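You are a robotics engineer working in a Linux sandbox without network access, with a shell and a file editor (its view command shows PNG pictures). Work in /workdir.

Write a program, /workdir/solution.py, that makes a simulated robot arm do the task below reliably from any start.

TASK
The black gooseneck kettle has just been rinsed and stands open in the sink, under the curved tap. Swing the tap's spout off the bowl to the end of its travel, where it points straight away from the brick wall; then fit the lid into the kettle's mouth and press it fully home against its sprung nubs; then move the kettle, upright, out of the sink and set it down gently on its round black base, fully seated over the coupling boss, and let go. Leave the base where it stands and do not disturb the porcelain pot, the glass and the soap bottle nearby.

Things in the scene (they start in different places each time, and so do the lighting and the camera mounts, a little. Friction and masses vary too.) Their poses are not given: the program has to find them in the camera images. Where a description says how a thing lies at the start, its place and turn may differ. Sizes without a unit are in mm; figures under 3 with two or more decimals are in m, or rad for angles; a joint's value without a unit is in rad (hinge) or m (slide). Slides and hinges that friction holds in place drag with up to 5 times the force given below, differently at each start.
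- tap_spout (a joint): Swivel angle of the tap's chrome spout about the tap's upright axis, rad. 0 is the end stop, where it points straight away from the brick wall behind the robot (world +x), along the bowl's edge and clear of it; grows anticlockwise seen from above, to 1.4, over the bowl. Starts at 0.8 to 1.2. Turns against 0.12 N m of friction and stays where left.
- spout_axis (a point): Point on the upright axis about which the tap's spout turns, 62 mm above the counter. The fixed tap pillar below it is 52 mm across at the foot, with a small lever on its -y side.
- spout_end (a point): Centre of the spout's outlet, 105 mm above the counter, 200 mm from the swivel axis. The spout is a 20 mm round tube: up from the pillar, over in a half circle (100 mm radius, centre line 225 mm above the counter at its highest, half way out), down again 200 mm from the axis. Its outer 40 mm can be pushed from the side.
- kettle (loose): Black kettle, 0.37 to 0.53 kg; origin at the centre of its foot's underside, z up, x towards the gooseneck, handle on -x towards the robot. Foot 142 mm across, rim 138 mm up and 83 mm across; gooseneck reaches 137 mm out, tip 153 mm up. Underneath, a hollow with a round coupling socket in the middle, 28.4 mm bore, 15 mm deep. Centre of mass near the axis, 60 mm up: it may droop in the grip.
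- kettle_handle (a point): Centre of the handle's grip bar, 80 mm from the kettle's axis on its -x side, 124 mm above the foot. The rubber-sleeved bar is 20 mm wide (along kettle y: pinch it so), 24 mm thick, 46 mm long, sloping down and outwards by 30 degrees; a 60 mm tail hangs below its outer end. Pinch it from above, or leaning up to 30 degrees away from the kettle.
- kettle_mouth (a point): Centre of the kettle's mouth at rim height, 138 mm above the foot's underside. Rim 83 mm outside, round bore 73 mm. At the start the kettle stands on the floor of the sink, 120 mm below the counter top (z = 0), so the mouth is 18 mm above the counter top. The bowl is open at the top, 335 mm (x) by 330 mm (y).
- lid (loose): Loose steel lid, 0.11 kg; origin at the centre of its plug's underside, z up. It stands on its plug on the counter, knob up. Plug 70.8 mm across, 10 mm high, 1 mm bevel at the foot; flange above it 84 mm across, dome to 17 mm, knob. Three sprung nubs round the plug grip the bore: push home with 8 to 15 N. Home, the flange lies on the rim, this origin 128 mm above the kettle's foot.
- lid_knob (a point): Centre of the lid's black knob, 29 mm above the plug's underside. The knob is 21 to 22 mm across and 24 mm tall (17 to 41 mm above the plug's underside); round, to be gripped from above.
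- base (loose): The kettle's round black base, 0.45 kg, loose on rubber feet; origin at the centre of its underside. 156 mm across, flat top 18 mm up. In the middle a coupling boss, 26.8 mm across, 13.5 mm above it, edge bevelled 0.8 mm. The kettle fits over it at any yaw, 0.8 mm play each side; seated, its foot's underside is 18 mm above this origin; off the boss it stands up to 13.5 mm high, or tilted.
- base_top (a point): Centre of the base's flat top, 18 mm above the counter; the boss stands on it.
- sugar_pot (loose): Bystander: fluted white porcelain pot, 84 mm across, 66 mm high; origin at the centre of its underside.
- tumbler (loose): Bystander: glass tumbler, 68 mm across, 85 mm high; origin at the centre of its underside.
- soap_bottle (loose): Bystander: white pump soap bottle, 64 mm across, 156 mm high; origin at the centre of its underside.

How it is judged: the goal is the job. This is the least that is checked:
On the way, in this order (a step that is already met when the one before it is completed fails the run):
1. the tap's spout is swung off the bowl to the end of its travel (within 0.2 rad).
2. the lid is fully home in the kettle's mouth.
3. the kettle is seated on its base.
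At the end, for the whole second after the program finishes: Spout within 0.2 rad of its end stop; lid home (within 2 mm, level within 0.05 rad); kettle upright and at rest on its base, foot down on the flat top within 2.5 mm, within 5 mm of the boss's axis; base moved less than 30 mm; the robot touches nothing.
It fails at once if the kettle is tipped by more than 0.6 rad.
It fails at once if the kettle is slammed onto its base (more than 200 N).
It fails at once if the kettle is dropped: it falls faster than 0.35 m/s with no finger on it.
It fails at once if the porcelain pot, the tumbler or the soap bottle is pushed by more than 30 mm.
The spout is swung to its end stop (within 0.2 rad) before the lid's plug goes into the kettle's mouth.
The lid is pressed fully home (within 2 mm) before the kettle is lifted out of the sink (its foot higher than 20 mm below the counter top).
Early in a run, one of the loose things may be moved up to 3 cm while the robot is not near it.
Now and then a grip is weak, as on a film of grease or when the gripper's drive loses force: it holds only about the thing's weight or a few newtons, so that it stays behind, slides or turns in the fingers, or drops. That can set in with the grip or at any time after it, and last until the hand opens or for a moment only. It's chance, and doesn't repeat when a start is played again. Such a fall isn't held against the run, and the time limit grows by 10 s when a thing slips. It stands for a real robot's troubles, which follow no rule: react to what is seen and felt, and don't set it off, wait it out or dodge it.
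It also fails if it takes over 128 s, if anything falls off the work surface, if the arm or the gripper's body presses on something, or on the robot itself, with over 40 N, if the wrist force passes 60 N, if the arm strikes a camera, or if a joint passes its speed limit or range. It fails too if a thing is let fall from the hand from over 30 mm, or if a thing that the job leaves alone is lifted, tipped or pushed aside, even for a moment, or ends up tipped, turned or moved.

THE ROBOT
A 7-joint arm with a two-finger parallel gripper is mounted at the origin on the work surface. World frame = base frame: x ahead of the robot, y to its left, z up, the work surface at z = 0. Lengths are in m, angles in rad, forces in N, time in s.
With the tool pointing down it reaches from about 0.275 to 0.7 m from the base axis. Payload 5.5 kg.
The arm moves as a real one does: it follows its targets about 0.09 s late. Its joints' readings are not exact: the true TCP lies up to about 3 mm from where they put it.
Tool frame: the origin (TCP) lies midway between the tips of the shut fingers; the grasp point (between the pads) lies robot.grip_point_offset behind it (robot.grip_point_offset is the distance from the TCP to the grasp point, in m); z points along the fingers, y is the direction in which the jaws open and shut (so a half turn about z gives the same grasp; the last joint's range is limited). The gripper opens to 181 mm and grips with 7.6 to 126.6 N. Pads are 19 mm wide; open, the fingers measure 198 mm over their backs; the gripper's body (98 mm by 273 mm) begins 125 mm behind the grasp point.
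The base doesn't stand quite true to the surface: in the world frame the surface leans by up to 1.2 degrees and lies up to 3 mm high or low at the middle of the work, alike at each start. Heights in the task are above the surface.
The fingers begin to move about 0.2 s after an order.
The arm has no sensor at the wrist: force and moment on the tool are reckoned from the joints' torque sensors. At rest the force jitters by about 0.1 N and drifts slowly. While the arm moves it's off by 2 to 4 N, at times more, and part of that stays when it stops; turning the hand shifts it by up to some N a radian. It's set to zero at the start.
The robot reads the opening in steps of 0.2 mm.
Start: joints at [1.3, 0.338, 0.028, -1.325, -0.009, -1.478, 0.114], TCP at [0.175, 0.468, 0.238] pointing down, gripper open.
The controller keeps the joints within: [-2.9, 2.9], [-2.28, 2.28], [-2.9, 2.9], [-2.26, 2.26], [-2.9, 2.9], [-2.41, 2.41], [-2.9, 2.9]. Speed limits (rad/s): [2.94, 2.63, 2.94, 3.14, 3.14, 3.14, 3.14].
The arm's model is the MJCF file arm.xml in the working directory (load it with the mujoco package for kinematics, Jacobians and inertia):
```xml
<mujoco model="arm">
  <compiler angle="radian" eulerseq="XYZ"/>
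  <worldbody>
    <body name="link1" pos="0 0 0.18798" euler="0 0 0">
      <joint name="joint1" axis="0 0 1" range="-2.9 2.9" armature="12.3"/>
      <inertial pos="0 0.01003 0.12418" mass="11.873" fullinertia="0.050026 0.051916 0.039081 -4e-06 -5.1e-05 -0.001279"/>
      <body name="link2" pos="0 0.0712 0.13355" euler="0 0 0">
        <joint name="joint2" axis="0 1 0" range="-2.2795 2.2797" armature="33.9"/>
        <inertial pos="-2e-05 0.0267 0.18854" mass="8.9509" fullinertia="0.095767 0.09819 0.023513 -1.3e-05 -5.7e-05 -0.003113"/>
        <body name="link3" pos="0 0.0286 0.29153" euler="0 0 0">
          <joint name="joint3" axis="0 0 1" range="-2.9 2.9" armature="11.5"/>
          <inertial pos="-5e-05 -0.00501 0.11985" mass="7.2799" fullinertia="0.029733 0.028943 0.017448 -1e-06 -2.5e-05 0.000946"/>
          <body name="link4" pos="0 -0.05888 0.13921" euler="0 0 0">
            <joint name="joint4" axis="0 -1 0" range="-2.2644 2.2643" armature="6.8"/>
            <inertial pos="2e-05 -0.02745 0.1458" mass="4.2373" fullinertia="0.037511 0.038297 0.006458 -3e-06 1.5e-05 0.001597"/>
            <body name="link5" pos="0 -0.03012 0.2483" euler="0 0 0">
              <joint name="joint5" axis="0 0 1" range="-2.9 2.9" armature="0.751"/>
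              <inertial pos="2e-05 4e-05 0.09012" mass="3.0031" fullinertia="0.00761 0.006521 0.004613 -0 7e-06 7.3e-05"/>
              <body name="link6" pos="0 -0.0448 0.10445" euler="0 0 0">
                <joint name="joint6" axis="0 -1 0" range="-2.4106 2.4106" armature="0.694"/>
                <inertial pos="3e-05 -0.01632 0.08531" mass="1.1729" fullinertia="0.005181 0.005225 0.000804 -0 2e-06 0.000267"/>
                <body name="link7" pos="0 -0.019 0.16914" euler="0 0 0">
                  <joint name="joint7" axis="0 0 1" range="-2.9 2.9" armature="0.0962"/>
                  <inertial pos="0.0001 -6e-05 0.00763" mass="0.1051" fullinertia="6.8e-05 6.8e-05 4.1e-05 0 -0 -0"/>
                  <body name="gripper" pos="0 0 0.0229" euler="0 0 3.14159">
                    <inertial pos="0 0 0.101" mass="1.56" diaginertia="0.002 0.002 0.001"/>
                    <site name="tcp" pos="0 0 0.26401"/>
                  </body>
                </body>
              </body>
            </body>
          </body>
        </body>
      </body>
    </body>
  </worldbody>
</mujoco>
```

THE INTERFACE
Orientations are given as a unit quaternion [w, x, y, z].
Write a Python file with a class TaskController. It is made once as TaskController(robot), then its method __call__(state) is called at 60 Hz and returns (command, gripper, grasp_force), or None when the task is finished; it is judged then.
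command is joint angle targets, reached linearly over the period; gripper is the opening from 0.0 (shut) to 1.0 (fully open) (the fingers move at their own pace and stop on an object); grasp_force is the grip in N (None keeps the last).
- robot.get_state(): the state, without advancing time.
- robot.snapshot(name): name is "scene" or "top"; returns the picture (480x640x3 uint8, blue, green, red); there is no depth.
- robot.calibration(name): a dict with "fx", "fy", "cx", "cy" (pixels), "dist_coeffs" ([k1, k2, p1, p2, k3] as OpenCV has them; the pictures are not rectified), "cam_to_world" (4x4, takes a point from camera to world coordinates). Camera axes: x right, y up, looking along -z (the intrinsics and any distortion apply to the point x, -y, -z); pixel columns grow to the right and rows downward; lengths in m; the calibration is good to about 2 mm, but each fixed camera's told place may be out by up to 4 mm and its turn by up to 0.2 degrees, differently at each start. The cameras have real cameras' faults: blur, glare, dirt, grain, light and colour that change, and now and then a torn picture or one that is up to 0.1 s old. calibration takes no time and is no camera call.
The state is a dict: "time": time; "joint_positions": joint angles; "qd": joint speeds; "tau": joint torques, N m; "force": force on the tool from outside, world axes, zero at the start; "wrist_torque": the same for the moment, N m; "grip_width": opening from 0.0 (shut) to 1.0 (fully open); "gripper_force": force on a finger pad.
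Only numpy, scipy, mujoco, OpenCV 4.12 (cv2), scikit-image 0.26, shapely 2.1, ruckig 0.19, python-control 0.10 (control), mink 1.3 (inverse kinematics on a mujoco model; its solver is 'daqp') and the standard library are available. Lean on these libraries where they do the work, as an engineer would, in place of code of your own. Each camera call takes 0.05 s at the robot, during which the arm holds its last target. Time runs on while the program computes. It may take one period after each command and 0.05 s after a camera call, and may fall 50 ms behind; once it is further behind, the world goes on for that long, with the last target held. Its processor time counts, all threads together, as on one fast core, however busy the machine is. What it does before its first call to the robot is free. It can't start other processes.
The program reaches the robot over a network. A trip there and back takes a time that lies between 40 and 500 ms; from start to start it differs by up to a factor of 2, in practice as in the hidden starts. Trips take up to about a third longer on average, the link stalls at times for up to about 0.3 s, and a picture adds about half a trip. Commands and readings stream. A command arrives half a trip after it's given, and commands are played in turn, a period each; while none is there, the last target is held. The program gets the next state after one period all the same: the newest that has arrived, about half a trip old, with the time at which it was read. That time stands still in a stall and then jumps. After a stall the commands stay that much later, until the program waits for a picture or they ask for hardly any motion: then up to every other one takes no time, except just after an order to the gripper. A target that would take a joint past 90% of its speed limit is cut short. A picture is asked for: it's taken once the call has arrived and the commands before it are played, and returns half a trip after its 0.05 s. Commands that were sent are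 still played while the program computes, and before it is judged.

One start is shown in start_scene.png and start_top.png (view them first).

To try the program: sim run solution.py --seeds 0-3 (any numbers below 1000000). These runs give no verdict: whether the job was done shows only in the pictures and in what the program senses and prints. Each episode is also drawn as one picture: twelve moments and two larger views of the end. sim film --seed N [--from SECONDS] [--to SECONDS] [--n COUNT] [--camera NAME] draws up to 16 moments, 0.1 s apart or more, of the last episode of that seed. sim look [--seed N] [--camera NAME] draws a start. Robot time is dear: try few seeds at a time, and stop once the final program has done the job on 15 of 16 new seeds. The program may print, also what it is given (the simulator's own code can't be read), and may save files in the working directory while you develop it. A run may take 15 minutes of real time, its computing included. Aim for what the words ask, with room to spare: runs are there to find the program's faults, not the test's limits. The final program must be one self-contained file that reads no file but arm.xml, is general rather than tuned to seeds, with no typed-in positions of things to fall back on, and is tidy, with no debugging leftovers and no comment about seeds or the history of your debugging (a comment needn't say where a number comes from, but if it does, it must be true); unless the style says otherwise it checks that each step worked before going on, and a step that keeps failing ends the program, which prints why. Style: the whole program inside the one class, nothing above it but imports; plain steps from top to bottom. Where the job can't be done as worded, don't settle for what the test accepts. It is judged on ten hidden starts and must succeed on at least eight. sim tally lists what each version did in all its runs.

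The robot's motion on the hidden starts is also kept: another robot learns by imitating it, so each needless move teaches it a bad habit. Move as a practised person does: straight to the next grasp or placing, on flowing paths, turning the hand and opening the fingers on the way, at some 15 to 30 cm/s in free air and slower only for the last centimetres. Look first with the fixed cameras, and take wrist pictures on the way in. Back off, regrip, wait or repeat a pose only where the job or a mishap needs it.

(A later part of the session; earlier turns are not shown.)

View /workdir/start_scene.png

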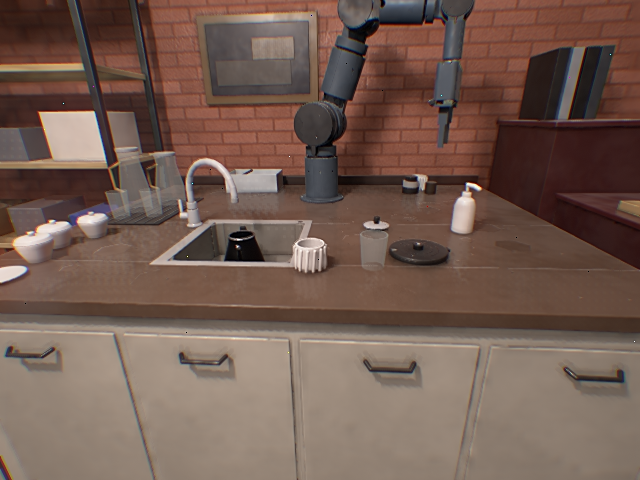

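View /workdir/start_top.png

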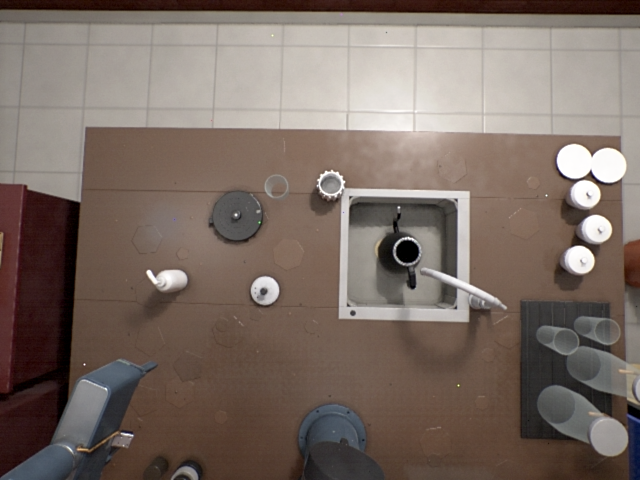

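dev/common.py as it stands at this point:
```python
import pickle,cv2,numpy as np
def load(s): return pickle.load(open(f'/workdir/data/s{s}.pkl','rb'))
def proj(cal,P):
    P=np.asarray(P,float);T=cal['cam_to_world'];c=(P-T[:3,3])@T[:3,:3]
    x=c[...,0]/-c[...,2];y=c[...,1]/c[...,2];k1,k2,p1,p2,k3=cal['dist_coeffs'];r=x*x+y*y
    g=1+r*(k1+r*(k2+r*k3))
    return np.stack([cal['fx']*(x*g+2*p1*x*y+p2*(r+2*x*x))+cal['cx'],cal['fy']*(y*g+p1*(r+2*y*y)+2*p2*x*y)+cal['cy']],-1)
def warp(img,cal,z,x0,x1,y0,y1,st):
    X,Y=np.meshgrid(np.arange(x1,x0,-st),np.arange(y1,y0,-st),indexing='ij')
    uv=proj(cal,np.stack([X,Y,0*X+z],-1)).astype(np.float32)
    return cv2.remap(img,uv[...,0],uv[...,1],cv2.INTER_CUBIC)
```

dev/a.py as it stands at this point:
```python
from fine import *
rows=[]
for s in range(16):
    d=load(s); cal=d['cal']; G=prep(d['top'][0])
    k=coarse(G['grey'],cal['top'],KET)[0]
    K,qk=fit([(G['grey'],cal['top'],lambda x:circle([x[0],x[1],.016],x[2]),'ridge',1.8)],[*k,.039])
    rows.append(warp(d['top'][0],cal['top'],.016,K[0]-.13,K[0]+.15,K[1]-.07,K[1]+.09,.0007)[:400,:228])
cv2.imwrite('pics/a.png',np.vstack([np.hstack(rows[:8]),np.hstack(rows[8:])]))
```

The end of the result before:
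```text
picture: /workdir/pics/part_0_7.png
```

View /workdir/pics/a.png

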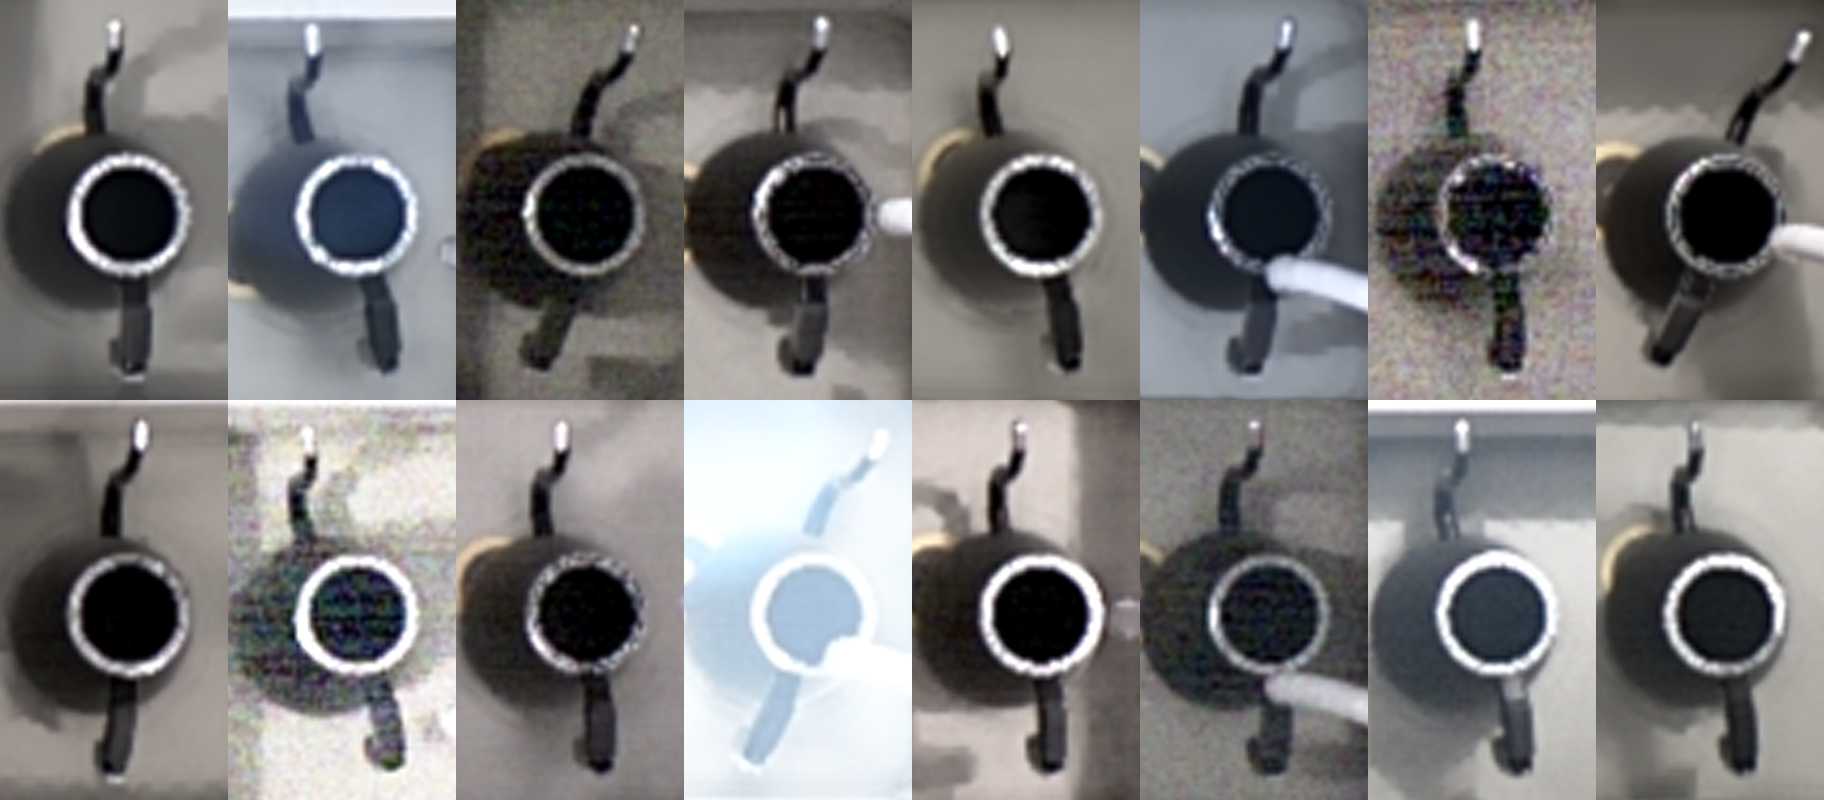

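```bash
cd /workdir; cat > solution.py <<'E'
from collections import deque

import cv2
import mink
import mujoco
import numpy as np
import ruckig
from scipy.interpolate import BSpline
from scipy.ndimage import gaussian_filter1d
from scipy.optimize import least_squares
from scipy.spatial.transform import Rotation


class TaskController:
    DT = 1 / 60
    OPENING = 0.181
    COUNTER_NORMAL = (0.005, 0.006, 1.0)
    COUNTER_HEIGHT = 0.0005

    SINK_FLOOR = -0.120
    RIM = 0.138
    LID_HOME = 0.128
    FLANGE = 0.011
    KNOB_GRIP = 0.0235
    BASE_TOP = 0.018
    BOSS_TOP = 0.0315
    LEAN = 0.33
    HANDLE_LEAN = 0.15

    class Failure(Exception):
        pass

    def __init__(self, robot):
        cv2.setNumThreads(1)
        self.robot = robot
        normal = np.array(self.COUNTER_NORMAL) / np.linalg.norm(self.COUNTER_NORMAL)
        self.frame = Rotation.align_vectors([normal], [[0, 0, 1]])[0].as_matrix()
        self.origin = np.array([0, 0, self.COUNTER_HEIGHT])
        self.model = mujoco.MjModel.from_xml_path("arm.xml")
        self.data = mujoco.MjData(self.model)
        self.arm = mink.Configuration(self.model)
        self.reach = mink.FrameTask("tcp", "site", 1.0, 1.0)
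        self.posture = mink.PostureTask(self.model, [1e-4, 1e-4, 0.02, 1e-4, 1e-4, 1e-4, 1e-4])
        self.limits = [mink.ConfigurationLimit(self.model)]
        self.cameras = {name: robot.calibration(name) for name in ("top", "scene")}
        self.pictures = {}
        self.state = robot.get_state()
        self.arm.update(self.state["joint_positions"])
        self.posture.set_target(self.arm.q)
        position, rotation = self.tcp()
        self.pose = np.r_[position, np.arctan2(rotation[1, 0], rotation[0, 0]), 0.0]
        self.opening, self.squeeze = 1.0, 20.0
        self.history = deque(maxlen=60)
        self.steps = self.job()

    def __call__(self, state):
        self.state = state
        self.history.append(state)
        try:
            next(self.steps)
        except StopIteration:
            return None
        except self.Failure as reason:
            print("Stopped:", reason)
            return None
        return self.arm.q.copy(), self.opening, self.squeeze

    def note(self, *a):
        pass

    def job(self):
        self.look("top", "scene")
        kettle = self.find_kettle()
        tap = self.find_tap(kettle)
        self.note('tap', tap, kettle)
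        yield from self.swing(tap)
        self.look("top", "scene")
        kettle, lid = self.find_kettle(), self.find_lid()
        base = self.find_base(kettle)
        side = self.fit([("scene", "grey", "ridge", lambda p: self.circle([kettle[0], *p], 0.0385))], [kettle[1], 0.018], (4, 2, 1.5))[0]
        shift = np.array([0, (side[0] - kettle[1]) / 2])
        self.note('seen', kettle, lid, base, side)
        self.opening = 0.055 / self.OPENING
        at = lid + shift
        yaw = -np.pi / 2
        yield from self.move([[*(self.pose[:2] + [0, 0.08]), 0.12, yaw, self.LEAN], [*at, 0.12, yaw, self.LEAN], [*at, self.KNOB_GRIP, yaw, self.LEAN]])
        yield from self.grip(25)
        self.note('knob', self.state['grip_width'] * self.OPENING, self.state['gripper_force'])
        yaw = np.arctan2(kettle[1], kettle[0])
        rim = self.SINK_FLOOR + self.RIM
        hover = np.r_[kettle[:2] + shift + [0, 0.028], rim + 0.016 + self.KNOB_GRIP]
        yield from self.move([[*at, hover[2] + 0.01, -np.pi / 2, self.LEAN], [*(hover + [0, 0.05, 0.01]), yaw, self.LEAN], [*hover, yaw, self.LEAN]])
        yield from self.wait(0.2)
        self.look("top", "scene")
        tcp = self.tcp()[0]
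        z = tcp[2] - self.KNOB_GRIP + self.FLANGE
        held, q = self.locate_lid(tcp[:2] - shift, z, 0.02)
        offset = held - tcp[:2]
        self.note('held lid', offset, q)
        at = kettle[:2] - offset
        z = rim + self.KNOB_GRIP
        yield from self.move([[*at, hover[2], yaw, self.LEAN], [*at, z + 0.003, yaw, self.LEAN]], speed=0.1)
        yield from self.wait(0.4)
        hit = yield from self.creep([0, 0, -1], 0.002, 0.018, 24)
        yield from self.wait(0.6)
        self.note('pressed', hit, self.tcp()[0] - [*at, z], self.force())
        yield from self.release(0.055)
        heading = np.array([np.cos(kettle[2]), np.sin(kettle[2])])
        across = np.array([-np.sin(yaw), np.cos(yaw)])
        shift += across * (across @ (-offset - shift))
        bar = np.r_[kettle[:2] + shift - 0.08 * heading, self.SINK_FLOOR + 0.124]
        along = np.r_[heading * np.sin(self.HANDLE_LEAN), -np.cos(self.HANDLE_LEAN)]
        grasp = bar + 0.017 * along
        turn = [kettle[2], self.HANDLE_LEAN]
        yield from self.move([self.pose + [0, 0, 0.02, 0, 0], [*(grasp - 0.06 * along), *turn], [*grasp, *turn]], speed=0.15)
        yield from self.grip(120)
        self.note('bar', self.state['grip_width'] * self.OPENING, self.state['gripper_force'])
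        self.look("top", "scene")
        tcp = self.tcp()[0]
        lid_z = self.LID_HOME + self.FLANGE
        held, q = self.locate_lid(kettle[:2], self.SINK_FLOOR + lid_z, 0.02)
        base = self.find_base(kettle)
        offset = held - tcp[:2]
        foot = grasp[2] - self.SINK_FLOOR
        self.note('kettle gripped', offset, q, held - kettle[:2], base)
        at = base - offset
        z = foot + self.BOSS_TOP + 0.012
        yield from self.move([[*grasp[:2], foot + 0.0, *turn], [*grasp[:2], z, *turn], [*(grasp[:2] + [0, 0.08]), z, *turn], [*at, z, *turn]], speed=0.2)
        yield from self.wait(0.2)
        self.look("top", "scene")
        tcp = self.tcp()[0]
        held, q = self.locate_lid(tcp[:2] + offset, tcp[2] - foot + lid_z, 0.02)
        self.note('kettle held', held - tcp[:2], held - tcp[:2] - offset, q)
        at = base - (held - tcp[:2])
        z = foot + self.BOSS_TOP
        yield from self.move([[*at, z + 0.003, *turn]], speed=0.1)
        yield from self.wait(0.4)
        hit = yield from self.creep([0, 0, -1], 0.003, 0.022, 9)
        yield from self.wait(0.6)
        self.note('seated', hit, self.tcp()[0] - [*at, z], self.force())
        yield from self.release(0.05)
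        yield from self.move([self.pose + np.r_[-0.08 * along, 0, 0]])
        yield from self.wait(0.2)
        self.look("top", "scene")
        held, q = self.locate_lid(base, self.BASE_TOP + lid_z, 0.02)
        self.note('end', held - base, q)

    def swing(self, tap):
        def beside(angle, gap, z=0.116):
            out = np.array([np.cos(angle), np.sin(angle)])
            return [*(tap[:2] + 0.197 * out + (0.018 + gap) * np.array([-out[1], out[0]])), z, angle - np.pi / 2, self.LEAN]
        self.opening = 0.0
        first = beside(tap[2], 0.07, 0.15)
        yield from self.move([[0.40, 0.2, 0.2, 0.4, 0.15], first, beside(tap[2], 0.03)]
                             + [beside(a, 0) for a in np.linspace(tap[2], 0.05, 7)], slow=(0.26, 0.12))
        yield from self.wait(0.4)
        hit = yield from self.creep([0, -1, 0], 0.003, 0.022, 8)
        yield from self.wait(0.5)
        self.note('stop', hit, self.tcp()[0] - beside(0, 0)[:3], self.force())
        yield from self.move([self.pose + [0, 0.02, 0, 0, 0]])

    # ---- motion

    def tcp(self):
        self.data.qpos[:] = self.state["joint_positions"]
        mujoco.mj_kinematics(self.model, self.data)
        site = self.data.site("tcp")
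        return self.frame.T @ (site.xpos - self.origin), self.frame.T @ site.xmat.reshape(3, 3)

    def force(self, count=3):
        return np.mean([s["force"] for s in list(self.history)[-count:]], axis=0)

    def command(self, pose):
        self.pose = np.array(pose, float)
        rotation = self.frame @ Rotation.from_euler("ZYX", [pose[3], -pose[4], np.pi]).as_matrix()
        self.reach.set_target(mink.SE3.from_rotation_and_translation(
            mink.SO3.from_matrix(rotation), self.frame @ self.pose[:3] + self.origin))
        for _ in range(2):
            step = mink.solve_ik(self.arm, [self.reach, self.posture], 1.0, "daqp", 1e-6, limits=self.limits)
            self.arm.integrate_inplace(step, 1.0)

    def wait(self, seconds):
        for _ in range(round(seconds / self.DT)):
            yield

    def move(self, via, speed=0.28, slow=None):
        points = np.vstack([self.pose, via])
        degree = min(2, len(points) - 1)
        knots = np.r_[[0] * degree, np.linspace(0, 1, len(points) - degree + 1), [1] * degree]
        curve = BSpline(knots, points, degree)
        u = np.linspace(0, 1, 400)
        length = np.r_[0, np.cumsum(np.linalg.norm(np.diff(curve(u), axis=0) * [1, 1, 1, 0.15, 0.3], axis=1) + 1e-9)]
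        legs = [(length[-1], speed, 0.0)]
        if slow:
            legs = [(length[-1] - slow[0], speed, slow[1]), (length[-1], slow[1], 0.0)]
        plan, profile = ruckig.InputParameter(1), ruckig.Trajectory(1)
        plan.max_acceleration, plan.max_jerk = [0.6], [3.0]
        for end, top_speed, end_speed in legs:
            plan.target_position, plan.target_velocity, plan.max_velocity = [end], [end_speed], [top_speed]
            ruckig.Ruckig(1).calculate(plan, profile)
            count = int(np.ceil(profile.duration / self.DT))
            for t in np.linspace(0, profile.duration, count + 1)[1:]:
                self.command(curve(np.interp(profile.at_time(t)[0][0], length, u)))
                yield
            plan.current_position, plan.current_velocity = [end], [end_speed]

    def creep(self, direction, speed, distance, limit):
        direction = np.array(direction, float)
        rest = self.force(6)
        while distance > 0:
            if (rest - self.force()) @ direction > limit:
                return True
            if self.history[-1]["time"] > self.history[-5]["time"]:
                self.command(self.pose + np.r_[direction * speed * self.DT, 0, 0])
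                distance -= speed * self.DT
            yield
        return False

    def grip(self, force):
        self.opening, self.squeeze = 0.0, force
        yield from self.wait(1.5)

    def release(self, width):
        self.opening = width / self.OPENING
        yield from self.wait(0.8)

    # ---- vision

    def look(self, *names):
        for name in names:
            self.see(name, self.robot.snapshot(name))
        self.state = self.robot.get_state()

    def see(self, name, picture):
        blue, green, red = cv2.split(cv2.GaussianBlur(picture.astype(np.float32), (0, 0), 0.6))
        self.pictures[name] = {"grey": (blue + green + red) / 3, "cool": 0.6 * blue + 0.4 * green,
                               "warm": 1.5 * red - 0.5 * green - 0.25 * blue}

    def project(self, name, points):
        camera = self.cameras[name]
        pose = camera["cam_to_world"]
        local = (np.asarray(points) @ self.frame.T + self.origin - pose[:3, 3]) @ pose[:3, :3]
        x, y = -local[..., 0] / local[..., 2], local[..., 1] / local[..., 2]
        k1, k2, p1, p2, k3 = camera["dist_coeffs"]
        r2 = x * x + y * y
        gain = 1 + r2 * (k1 + r2 * (k2 + r2 * k3))
        return np.stack([camera["fx"] * (x * gain + 2 * p1 * x * y + p2 * (r2 + 2 * x * x)) + camera["cx"],
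                         camera["fy"] * (y * gain + 2 * p2 * x * y + p1 * (r2 + 2 * y * y)) + camera["cy"]], -1)

    @staticmethod
    def sample(image, pixels):
        return cv2.remap(image, pixels.astype(np.float32), None, cv2.INTER_CUBIC, borderMode=cv2.BORDER_REPLICATE)

    @staticmethod
    def circle(centre, radius):
        angle = np.linspace(0, 2 * np.pi, 60, endpoint=False)
        return np.asarray(centre) + radius * np.stack([np.cos(angle), np.sin(angle), 0 * angle], 1)

    def search(self, channel, rings, centre=(0.5, 0.05), span=(0.3, 0.5), avoid=None):
        step, margin = 0.003, 0.09
        x, y = np.meshgrid(*[c + np.arange(-s - margin, s + margin, step) for c, s in zip(centre, span)], indexing="ij")
        score = 0
        for radius, z, sign, weight in rings:
            plan = self.sample(self.pictures["top"][channel], self.project("top", np.stack([x, y, 0 * x + z], -1)))
            gx, gy = np.gradient(cv2.GaussianBlur(plan, (0, 0), 0.7))
            size = np.hypot(gx, gy)
            size += 2 * np.median(size) + 0.3
            half = int(radius / step) + 3
            i, j = np.mgrid[-half:half + 1, -half:half + 1]
            distance = np.hypot(i, j) + 1e-9
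            ring = np.exp(-(distance - radius / step) ** 2)
            ring /= ring.sum() * distance
            score = score + sign * weight * (cv2.filter2D(gx / size, -1, ring * i) + cv2.filter2D(gy / size, -1, ring * j))
        score[(abs(x - centre[0]) > span[0]) | (abs(y - centre[1]) > span[1])] = -1
        if avoid is not None:
            score[np.hypot(x - avoid[0], y - avoid[1]) < 0.2] = -1
        best = score.argmax()
        return np.array([x.flat[best], y.flat[best]]), score.flat[best]

    def fit(self, curves, guess, reaches=(2.5, 1.25)):
        def misses(p):
            return np.concatenate([weight * np.sum((self.project(name, shape(p)) - found) * normal, 1)
                                   for name, shape, found, normal, weight in edges])

        guess = np.array(guess, float)
        for reach in reaches:
            edges = []
            offsets = np.arange(-reach, reach + 0.01, 0.125)
            for name, channel, kind, shape in curves:
                pixels = self.project(name, shape(guess))
                normal = np.gradient(pixels, axis=0)[:, ::-1] * [1, -1]
                normal /= np.linalg.norm(normal, axis=1, keepdims=True)
                normal *= np.sign(np.sum((pixels - pixels.mean(0)) * normal))
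                half = 3.8 if name == "top" else 2.9
                taps = {"bright": [(-0.5, 1), (0.5, -1)], "dark": [(-0.5, -1), (0.5, 1)],
                        "ridge": [(-1.8, -0.5), (0, 1), (1.8, -0.5)],
                        "tube": [(-half - 0.5, -1), (-half + 0.5, 1), (half - 0.5, 1), (half + 0.5, -1)]}[kind]
                response = gaussian_filter1d(sum(
                    gain * self.sample(self.pictures[name][channel], pixels[:, None] + normal[:, None] * (offsets + d)[:, None])
                    for d, gain in taps), 0.7, axis=0)
                best, strength = response.argmax(1), response.max(1)
                weight = np.sqrt(np.clip(strength / max(np.percentile(strength, 75), 1.0), 0, 1))
                weight *= (best > 0) & (best < len(offsets) - 1)
                edges.append((name, shape, pixels + normal * offsets[best, None], normal, weight))
            result = least_squares(misses, guess, loss="cauchy", f_scale=0.3, x_scale=1e-3, max_nfev=15)
            guess = result.x
        weights = np.concatenate([edge[4] for edge in edges])
        return guess, np.mean((abs(result.fun) < 0.45 * weights) & (weights > 0.4))

    def find_kettle(self):
        foot = self.SINK_FLOOR
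        rim = foot + self.RIM
        at, score = self.search("grey", [(0.0365, rim, 1, 0.5), (0.0415, rim, -1, 0.25), (0.071, foot + 0.005, 1, 0.25)])
        (x, y, _), quality = self.fit([("top", "grey", "ridge", lambda p: self.circle([p[0], p[1], rim - 0.002], p[2]))], [*at, 0.0385])
        self.note('kettle', score, quality)
        return np.array([x, y, self.find_heading([x, y, foot])])

    def find_heading(self, foot):
        r = np.r_[np.linspace(-0.096, -0.066, 10), 0.074, 0.080, 0.086, 0.108, 0.112, 0.116, 0.128, 0.131, 0.134]
        z = np.r_[0.124 + (r[:10] + 0.08) * np.tan(np.pi / 6), 0.030, 0.033, 0.038, 0.130, 0.139, 0.145, 0.153, 0.153, 0.153]
        half = np.r_[[0.012] * 10, [0.006] * 6, [0.004] * 3]
        sign = np.r_[[1] * 16, [-1] * 3]
        yaw = np.arange(-1.2, 1.2, 0.005)[:, None]

        def shade(side):
            points = np.stack([r * np.cos(yaw) - side * np.sin(yaw), r * np.sin(yaw) + side * np.cos(yaw), z + 0 * yaw], -1)
            return self.sample(self.pictures["top"]["grey"], self.project("top", points + foot))

        edges = np.array([sign * (shade(s * (half + 0.003)) - shade(s * (half - 0.003))) for s in (-1, 1)])
        score = np.tanh(edges / np.percentile(abs(edges), 95)).mean((0, 2))
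        return yaw[gaussian_filter1d(score, 2).argmax(), 0]

    def find_lid(self):
        return self.locate_lid((0.5, 0.05), self.FLANGE, (0.3, 0.5))[0]

    def locate_lid(self, near, z, span):
        at, score = self.search("cool", [(0.042, z, -1, 0.7), (0.011, z + 0.025, 1, 0.3)], near, np.broadcast_to(span, 2))
        p, quality = self.fit([("top", "cool", "bright", lambda p: self.circle([p[0], p[1], z], p[2]))], [*at, 0.0423])
        return p[:2], (score, quality, p[2])

    def find_base(self, kettle):
        at, score = self.search("warm", [(0.078, 0.012, 1, 0.75), (0.004, self.BOSS_TOP, -1, 0.25)], avoid=kettle)
        p, quality = self.fit([("top", "warm", "dark", lambda p: self.circle([p[0], p[1], 0.009], p[2]))], [*at, 0.0785])
        self.note('base', score, quality, p)
        return p[:2]

    @staticmethod
    def spout(x, y, angle):
        bend = np.linspace(0, np.pi, 22)
        r = np.r_[0, 0, 0, 0.1 - 0.1 * np.cos(bend), 0.2]
        z = np.r_[0.085, 0.098, 0.111, 0.125 + 0.1 * np.sin(bend), 0.112]
        x, y, angle = (np.asarray(v)[..., None] for v in (x, y, angle))
        return np.stack(np.broadcast_arrays(x + r * np.cos(angle), y + r * np.sin(angle), z), -1)

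    def find_tap(self, kettle):
        grid = np.meshgrid(kettle[0] + np.arange(-0.26, 0.0, 0.008), kettle[1] + np.arange(-0.34, -0.1, 0.008), np.arange(0.6, 1.41, 0.05))
        poses = np.reshape(grid, (3, -1))
        lines = self.spout(*poses)[:, ::2]
        score = 0
        for name in self.cameras:
            image = cv2.GaussianBlur(self.pictures[name]["cool"], (0, 0), 1)
            thin = cv2.morphologyEx(image, cv2.MORPH_TOPHAT, cv2.getStructuringElement(cv2.MORPH_ELLIPSE, (13, 13)))
            score = score + self.sample(cv2.GaussianBlur(np.tanh(thin / 30), (0, 0), 1.5), self.project(name, lines)).mean(1) / 2
        tap, quality = self.fit([(name, "cool", "tube", lambda p: self.spout(*p[:3]) + [0, 0, p[3]]) for name in self.cameras],
                                [*poses[:, score.argmax()], 0], (3, 2, 1.5))
        self.note('tapq', score.max(), quality)
        return tap[:3]
E
cat > dev/tail.py <<'E'


import pickle as _pk, time as _tm
_Base = TaskController
class TaskController(_Base):
    def __init__(self, robot):
        self.log=[]; self.pics=[]; self.notes=[]; self.file='/workdir/data/run_%d.pkl'%_tm.time_ns(); print(self.file)
        self.fh=open(self.file,'wb')
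        super().__init__(robot)
        _pk.dump(('cal',self.cameras),self.fh)
    def note(self,*a):
        f=lambda v: v if isinstance(v,(str,bool,type(None))) else np.array2string(np.round(np.array(v,float)*1000,1),suppress_small=True)
        print('%.1f'%self.state['time'],*[f(v) for v in a]); _pk.dump(('note',self.state['time'],a),self.fh); self.fh.flush()
    def see(self,name,pic):
        _pk.dump(('pic',name,pic,self.robot.get_state(),self.pose.copy()),self.fh); super().see(name,pic)
    def __call__(self,s):
        r=super().__call__(s)
        _pk.dump(('s',s,self.pose.copy(),self.tcp()[0],self.opening,self.squeeze),self.fh); self.fh.flush()
        return r
E
cat > dev/run.sh <<'E'
#!/bin/bash
cd /workdir; cat solution.py dev/tail.py > dev/logged.py
sim run dev/logged.py --seeds $1 > dev/last.log; cat dev/last.log >> dev/all.log
python - <<'P'
import re,os
t=open('/workdir/dev/last.log').read()
for s,f in re.findall(r'seed (\d+): .*?(/workdir/data/run_\d+.pkl)',t,re.S): os.rename(f,'/workdir/data/r%s.pkl'%s)
print(re.sub(r' +/workdir/data/run_.*\n','',t))
P
E
chmod +x dev/run.sh
cat > dev/off.py <<'E'
import sys; sys.path.insert(0,'/workdir')
from common import *
from solution import TaskController
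np.set_printoptions(suppress=True,precision=1,linewidth=200)
class Fake:
    def __init__(s,cal): s.cal=cal
    def calibration(s,n): return s.cal[n]
    def get_state(s): return dict(joint_positions=np.array([1.3, 0.338, 0.028, -1.325, -0.009, -1.478, 0.114]),time=0)
def ctl(cal): return TaskController(Fake(cal))
def rd(s):
    f=open(f'/workdir/data/r{s}.pkl','rb');o=[]
    while 1:
        try:o.append(pickle.load(f))
        except Exception: return o
if __name__=='__main__':
  for s in range(16):
    d=load(s);c=ctl(d['cal'])
    for n in('top','scene'): c.see(n,d[n][0])
    k=c.find_kettle();t=c.find_tap(k);l=c.find_lid();b=c.find_base(k)
    side = c.fit([("scene", "grey", "ridge", lambda p: c.circle([k[0], *p], 0.0385))], [k[1], 0.018], (4, 2, 1.5))
    clear=k[1]-t[1]-.01-(.08+.03)*np.sin(k[2])-.1365*np.cos(k[2])-.033*abs(np.sin(k[2]))
    print(s,k*1e3,t*1e3,l*1e3,b*1e3,(side[0]-[k[1],.018])*1e3,'clear %.0f'%(clear*1e3))
E
python dev/off.py
```

```text
0 [ 533.8 -195.8   95. ] [ 421.3 -436.3 1074.1] [619.1  69.9] [491.3 388.6] [-0.9  1.8] clear 81
1 [ 580.4 -195.3  265. ] [ 413.4 -393.8  845. ] [582.1 135.9] [421.8 298.9] [-6.4 -6. ] clear 19
2 [ 528.7 -212.5 -235. ] [ 413.6 -430.6  844.7] [545.7  84.7] [499.8 283.5] [1.5 2.4] clear 93
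3 [ 549.2 -264.2  -25. ] [ 413.5 -433.4  815.2] [573.4   0.8] [468.1 310.7] [ 2.3 -1.4] clear 25
4 [ 545.2 -198.1  245. ] [ 429.  -417.9  932.5] [515.6  43.2] [537.1 313.3] [-1.3  4.5] clear 43
5 [ 553.4 -230.1  -70. ] [ 427.  -403.9 1149.3] [463.2 138.5] [474.7 362.9] [-4.2  0.8] clear 33
6 [ 551.6 -176.7  145. ] [ 418.5 -432.6  843.9] [495.8  85.1] [504.2 316.8] [-4.1  0.6] clear 90
7 [ 546.1 -204.3 -400. ] [ 426.7 -395.7 1059. ] [458.2 193.9] [456.3 369. ] [1.5 1.5] clear 86
8 [ 566.1 -150.7  -50. ] [ 412.9 -395.1 1053.5] [495.9 130.8] [396.1 387.7] [ 0.9 -3.4] clear 102
9 [ 586.4 -200.1  290. ] [ 432.4 -430.6 1170.5] [512.7 148.7] [429.7 290. ] [-0.4  1.4] clear 49
10 [ 547.9 -223.3  155. ] [ 430.2 -436.5  936. ] [528.   26.7] [609.8 333.1] [-0.7 -2.1] clear 46
11 [ 515.2 -240.2 -340. ] [ 402.  -428.3 1142.6] [556.9  85.9] [477.3 282.7] [-8.2 -2.2] clear 75
12 [ 531.3 -193.   125. ] [ 406.5 -399.   940.7] [352.8 236.2] [549.2 256.5] [-4.4 -4.4] clear 43
13 [ 558.  -223.6  100. ] [ 435.5 -395.1 1202.8] [486.9 136.3] [627.5 223.7] [0.5 2.4] clear 11
14 [ 587.8 -202.4  215. ] [ 430.8 -429.5  855.5] [632.9 169.5] [423.8 362.4] [-1.8 -0.8] clear 53
15 [ 538.2 -185.6  170. ] [ 431.2 -399.5  887.1] [452.8  56.7] [503.7 231.2] [ 2.8 -2.8] clear 45
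```

```bash
cd /workdir; dev/run.sh 7
cat > dev/plot.py <<'E'
from off import *
import matplotlib; matplotlib.use('Agg'); import matplotlib.pyplot as P
o=rd(sys.argv[1]); L=[e for e in o if e[0]=='s']
t=np.array([e[1]['time'] for e in L]); k=(t>=float(sys.argv[2]))&(t<=float(sys.argv[3])) if len(sys.argv)>2 else t>-1
L=[e for e,x in zip(L,k) if x];t=t[k]
g=lambda n:np.array([e[1][n] for e in L]); c=np.array([e[2] for e in L]);m=np.array([e[3] for e in L])
f,a=P.subplots(6,1,figsize=(16,13),sharex=True)
a[0].plot(t,g('force'));a[1].plot(t,g('wrist_torque'));a[2].plot(t,c[:,2]*1e3,t,m[:,2]*1e3);a[3].plot(t,(m-c[:,:3])*1e3);a[3].set_ylim(-2,2)
a[4].plot(t,g('grip_width')*181);a[4].set_ylim(0,60);a[5].plot(t,g('gripper_force'))
for x in a:x.grid()
P.tight_layout();P.savefig('pics/a.png',dpi=90)
E
cat > dev/pics.py <<'E'
from off import *
rows=[]
for s in sys.argv[1].split(','):
  o=rd(s);c=ctl(o[0][1]);R={'top':[],'scene':[]}
  for e in o:
    if e[0]=='pic' and e[3]['time']>3:
        u=c.project(e[1],e[4][:3]+[.03,0,-.02]).astype(int)+100; im=cv2.copyMakeBorder(e[2],100,100,100,100,0)
        im=cv2.resize(im[u[1]-55:u[1]+55,u[0]-55:u[0]+55],None,fx=3.2,fy=3.2,interpolation=cv2.INTER_CUBIC);cv2.putText(im,'%s %.1f'%(s,e[3]['time']),(5,20),0,.6,(0,255,255),2);R[e[1]].append(im)
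  rows+=[np.hstack(v[:6]) for v in R.values() if v]
w=max(r.shape[1] for r in rows)
cv2.imwrite('pics/b.png',np.vstack([cv2.copyMakeBorder(r,0,0,0,w-r.shape[1],0) for r in rows]))
E
python dev/plot.py 7; python dev/pics.py 7
```

View /workdir/pics/a.png

View /workdir/pics/b.png

```text
seed 7: stopped at 36.08 s: the force at the wrist passed 60 N (36.08 s, 0.3 s of it while the program computed)
  peaks (forces smoothed over 0.04 s; joint_speed as a share of its limit): {'wrist_N': 66.18, 'joint_speed': 0.67}
  printed:
    0.8 kettle 582.2 900.
    0.8 tapq 824.8 653.8
    0.8 tap [ 426.7 -395.7 1059. ] [ 546.1 -204.3 -400. ]
    13.2 stop True [-0.9 -4.4 -0.3] [-3312.1 11722.1  6996. ]
    14.7 kettle 265. 366.7
    14.7 base 685.6 683.3 [456.3 369.   78.1]
    14.7 seen [719.8  77.6 800. ] [458.1 193.9] [456.3 369. ] [72.4 16.4]
    19.3 knob 20.4 25000.1
    22.5 held lid [-15.2  18.1] [161.4 250.   47.7]
    33.5 pressed False [ -0.1   0.6 -15.1] [-1060.5 -1844.6    28. ]
seed 7 drawn, picture: /workdir/pics/film_21_7.png
1 run
```

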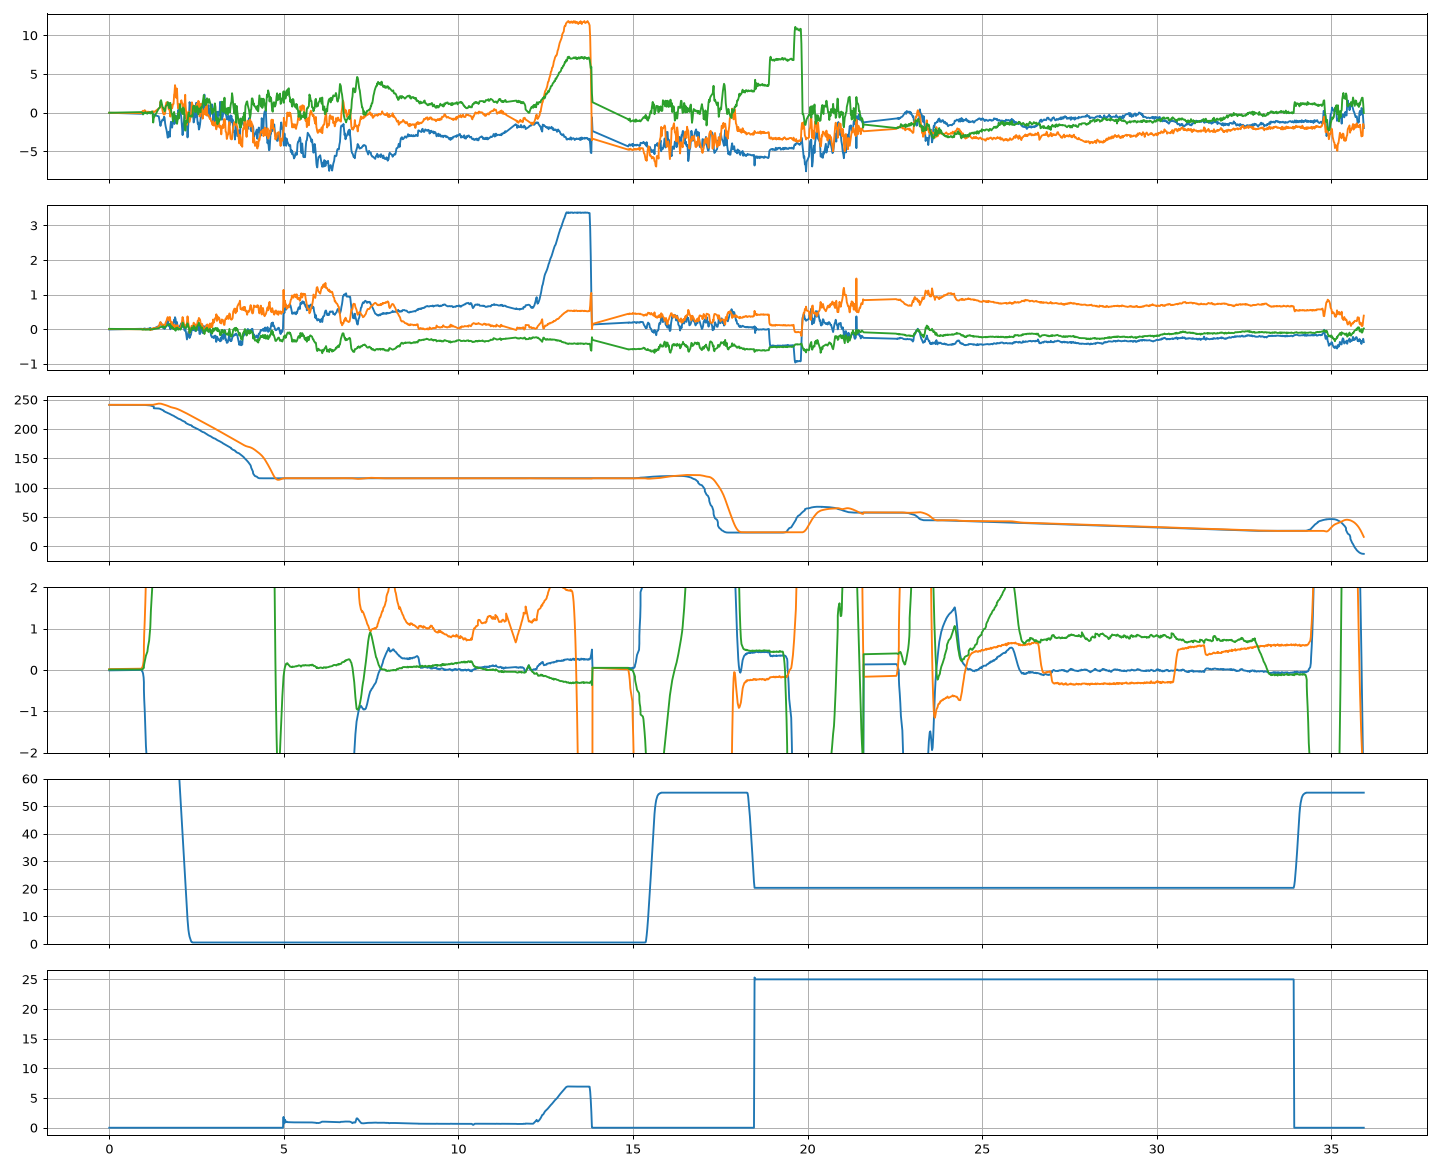

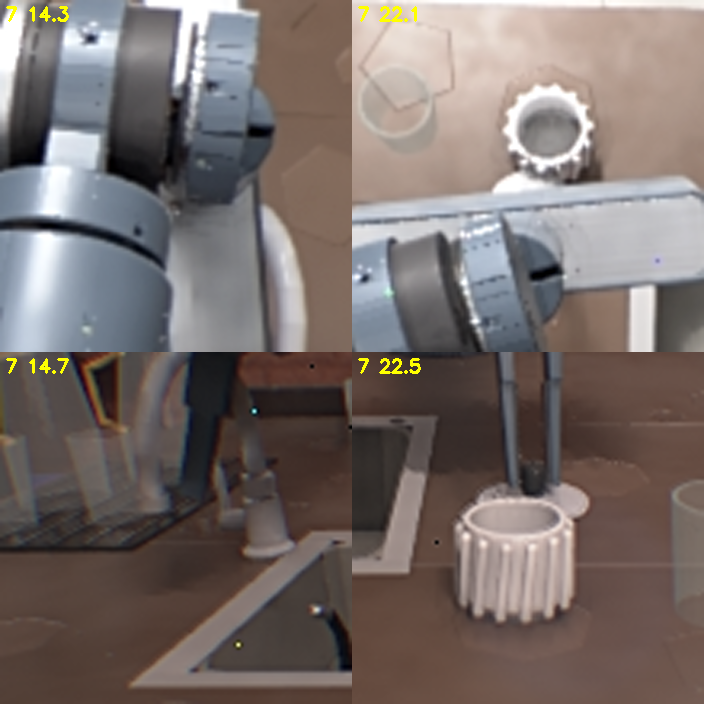

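```bash
cd /workdir; python - <<'E'
s=open('solution.py').read()
a=s.index("        yield from self.swing(tap)\n"); b=s.index("        yield from self.grip(25)")
s=s[:a]+'''        lid = self.find_lid()
        side = self.fit([("scene", "grey", "ridge", lambda p: self.circle([kettle[0], *p], 0.0385))], [kettle[1], 0.018], (4, 2, 1.5))[0]
        shift = np.array([0, (side[0] - kettle[1]) / 2])
        yield from self.swing(tap)
        self.opening = 0.055 / self.OPENING
        yaw = -np.pi / 2
        yield from self.move([[*(self.pose[:2] + [0, 0.08]), 0.12, yaw, self.LEAN], [*(lid + [0, 0.03]), 0.12, yaw, self.LEAN], [*(lid + [0, 0.02]), 0.075, yaw, self.LEAN]])
        self.look("top", "scene")
        kettle = self.find_kettle()
        lid, q = self.locate_lid(lid, self.FLANGE, 0.045)
        self.note('seen', kettle, lid, q, side)
        at = lid + shift
        yield from self.move([[*(at + [0, 0.008]), 0.05, yaw, self.LEAN], [*at, self.KNOB_GRIP, yaw, self.LEAN]])
'''+s[b:]
s=s.replace("        self.note('kettle', score, quality)\n","        self.note('kettle', score, quality)\n        if score < 0.33:\n            raise self.Failure('kettle not seen')\n")
s=s.replace("        return p[:2], (score","        if score < 0.3:\n            raise self.Failure('lid not seen')\n        return p[:2], (score")
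s=s.replace("np.linspace(tap[2], 0.05, 7)","np.linspace(tap[2], 0.015, 7)").replace("self.creep([0, -1, 0], 0.003, 0.022, 8)","self.creep([0, -1, 0], 0.006, 0.022, 5)")
s=s.replace("        yield from self.move([self.pose + [0, 0.02, 0, 0, 0]])\n","")
open('solution.py','w').write(s)
E
dev/run.sh 7;python dev/plot.py 7 10 100; python dev/pics.py 7
```

View /workdir/pics/a.png

View /workdir/pics/b.png

```text
seed 7: ran (41.9 s, 0.28 s of it while the program computed)
  peaks (forces smoothed over 0.04 s; joint_speed as a share of its limit): {'wrist_N': 29.47, 'joint_speed': 0.63}
  printed:
    0.8 kettle 582.2 900.
    0.8 tapq 824.8 653.8
    0.8 tap [ 426.7 -395.7 1059. ] [ 546.1 -204.3 -400. ]
    9.4 stop True [-0.4 -4.9 -0.4] [-9152.6 21276.4  4271. ]
    13.5 kettle 571.9 883.3
    13.5 seen [ 546.1 -204.2 -405. ] [458.2 193.8] [922.1 966.7  42.3] [-202.9   19.5]
    15.9 knob 20.4 24999.4
    19.2 held lid [-1.  -1.7] [431.7 533.3  42.9]
    24.2 pressed True [ 0.9 -0.8 -2.2] [-11405.   -1796.6  27693. ]
    28.0 bar 19. 119464.6
    28.9 base 710.2 650. [456.1 369.1  78.2]
    28.9 kettle gripped [ 73.2 -32.1] [721.9 950.   42.4] [ 2.2 -0.1] [456.1 369.1]
    34.2 kettle held [ 69.2 -29.6] [-3.9  2.5] [821.2 833.3  44. ]
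    37.6 seated True [-0.2  0.5 -1.7] [-12058.5  -3719.8  13359.1]
    40.4 end [-23.   -7.1] [675.6 683.3  43.5]
seed 7 drawn, picture: /workdir/pics/film_22_7.png
1 run
```

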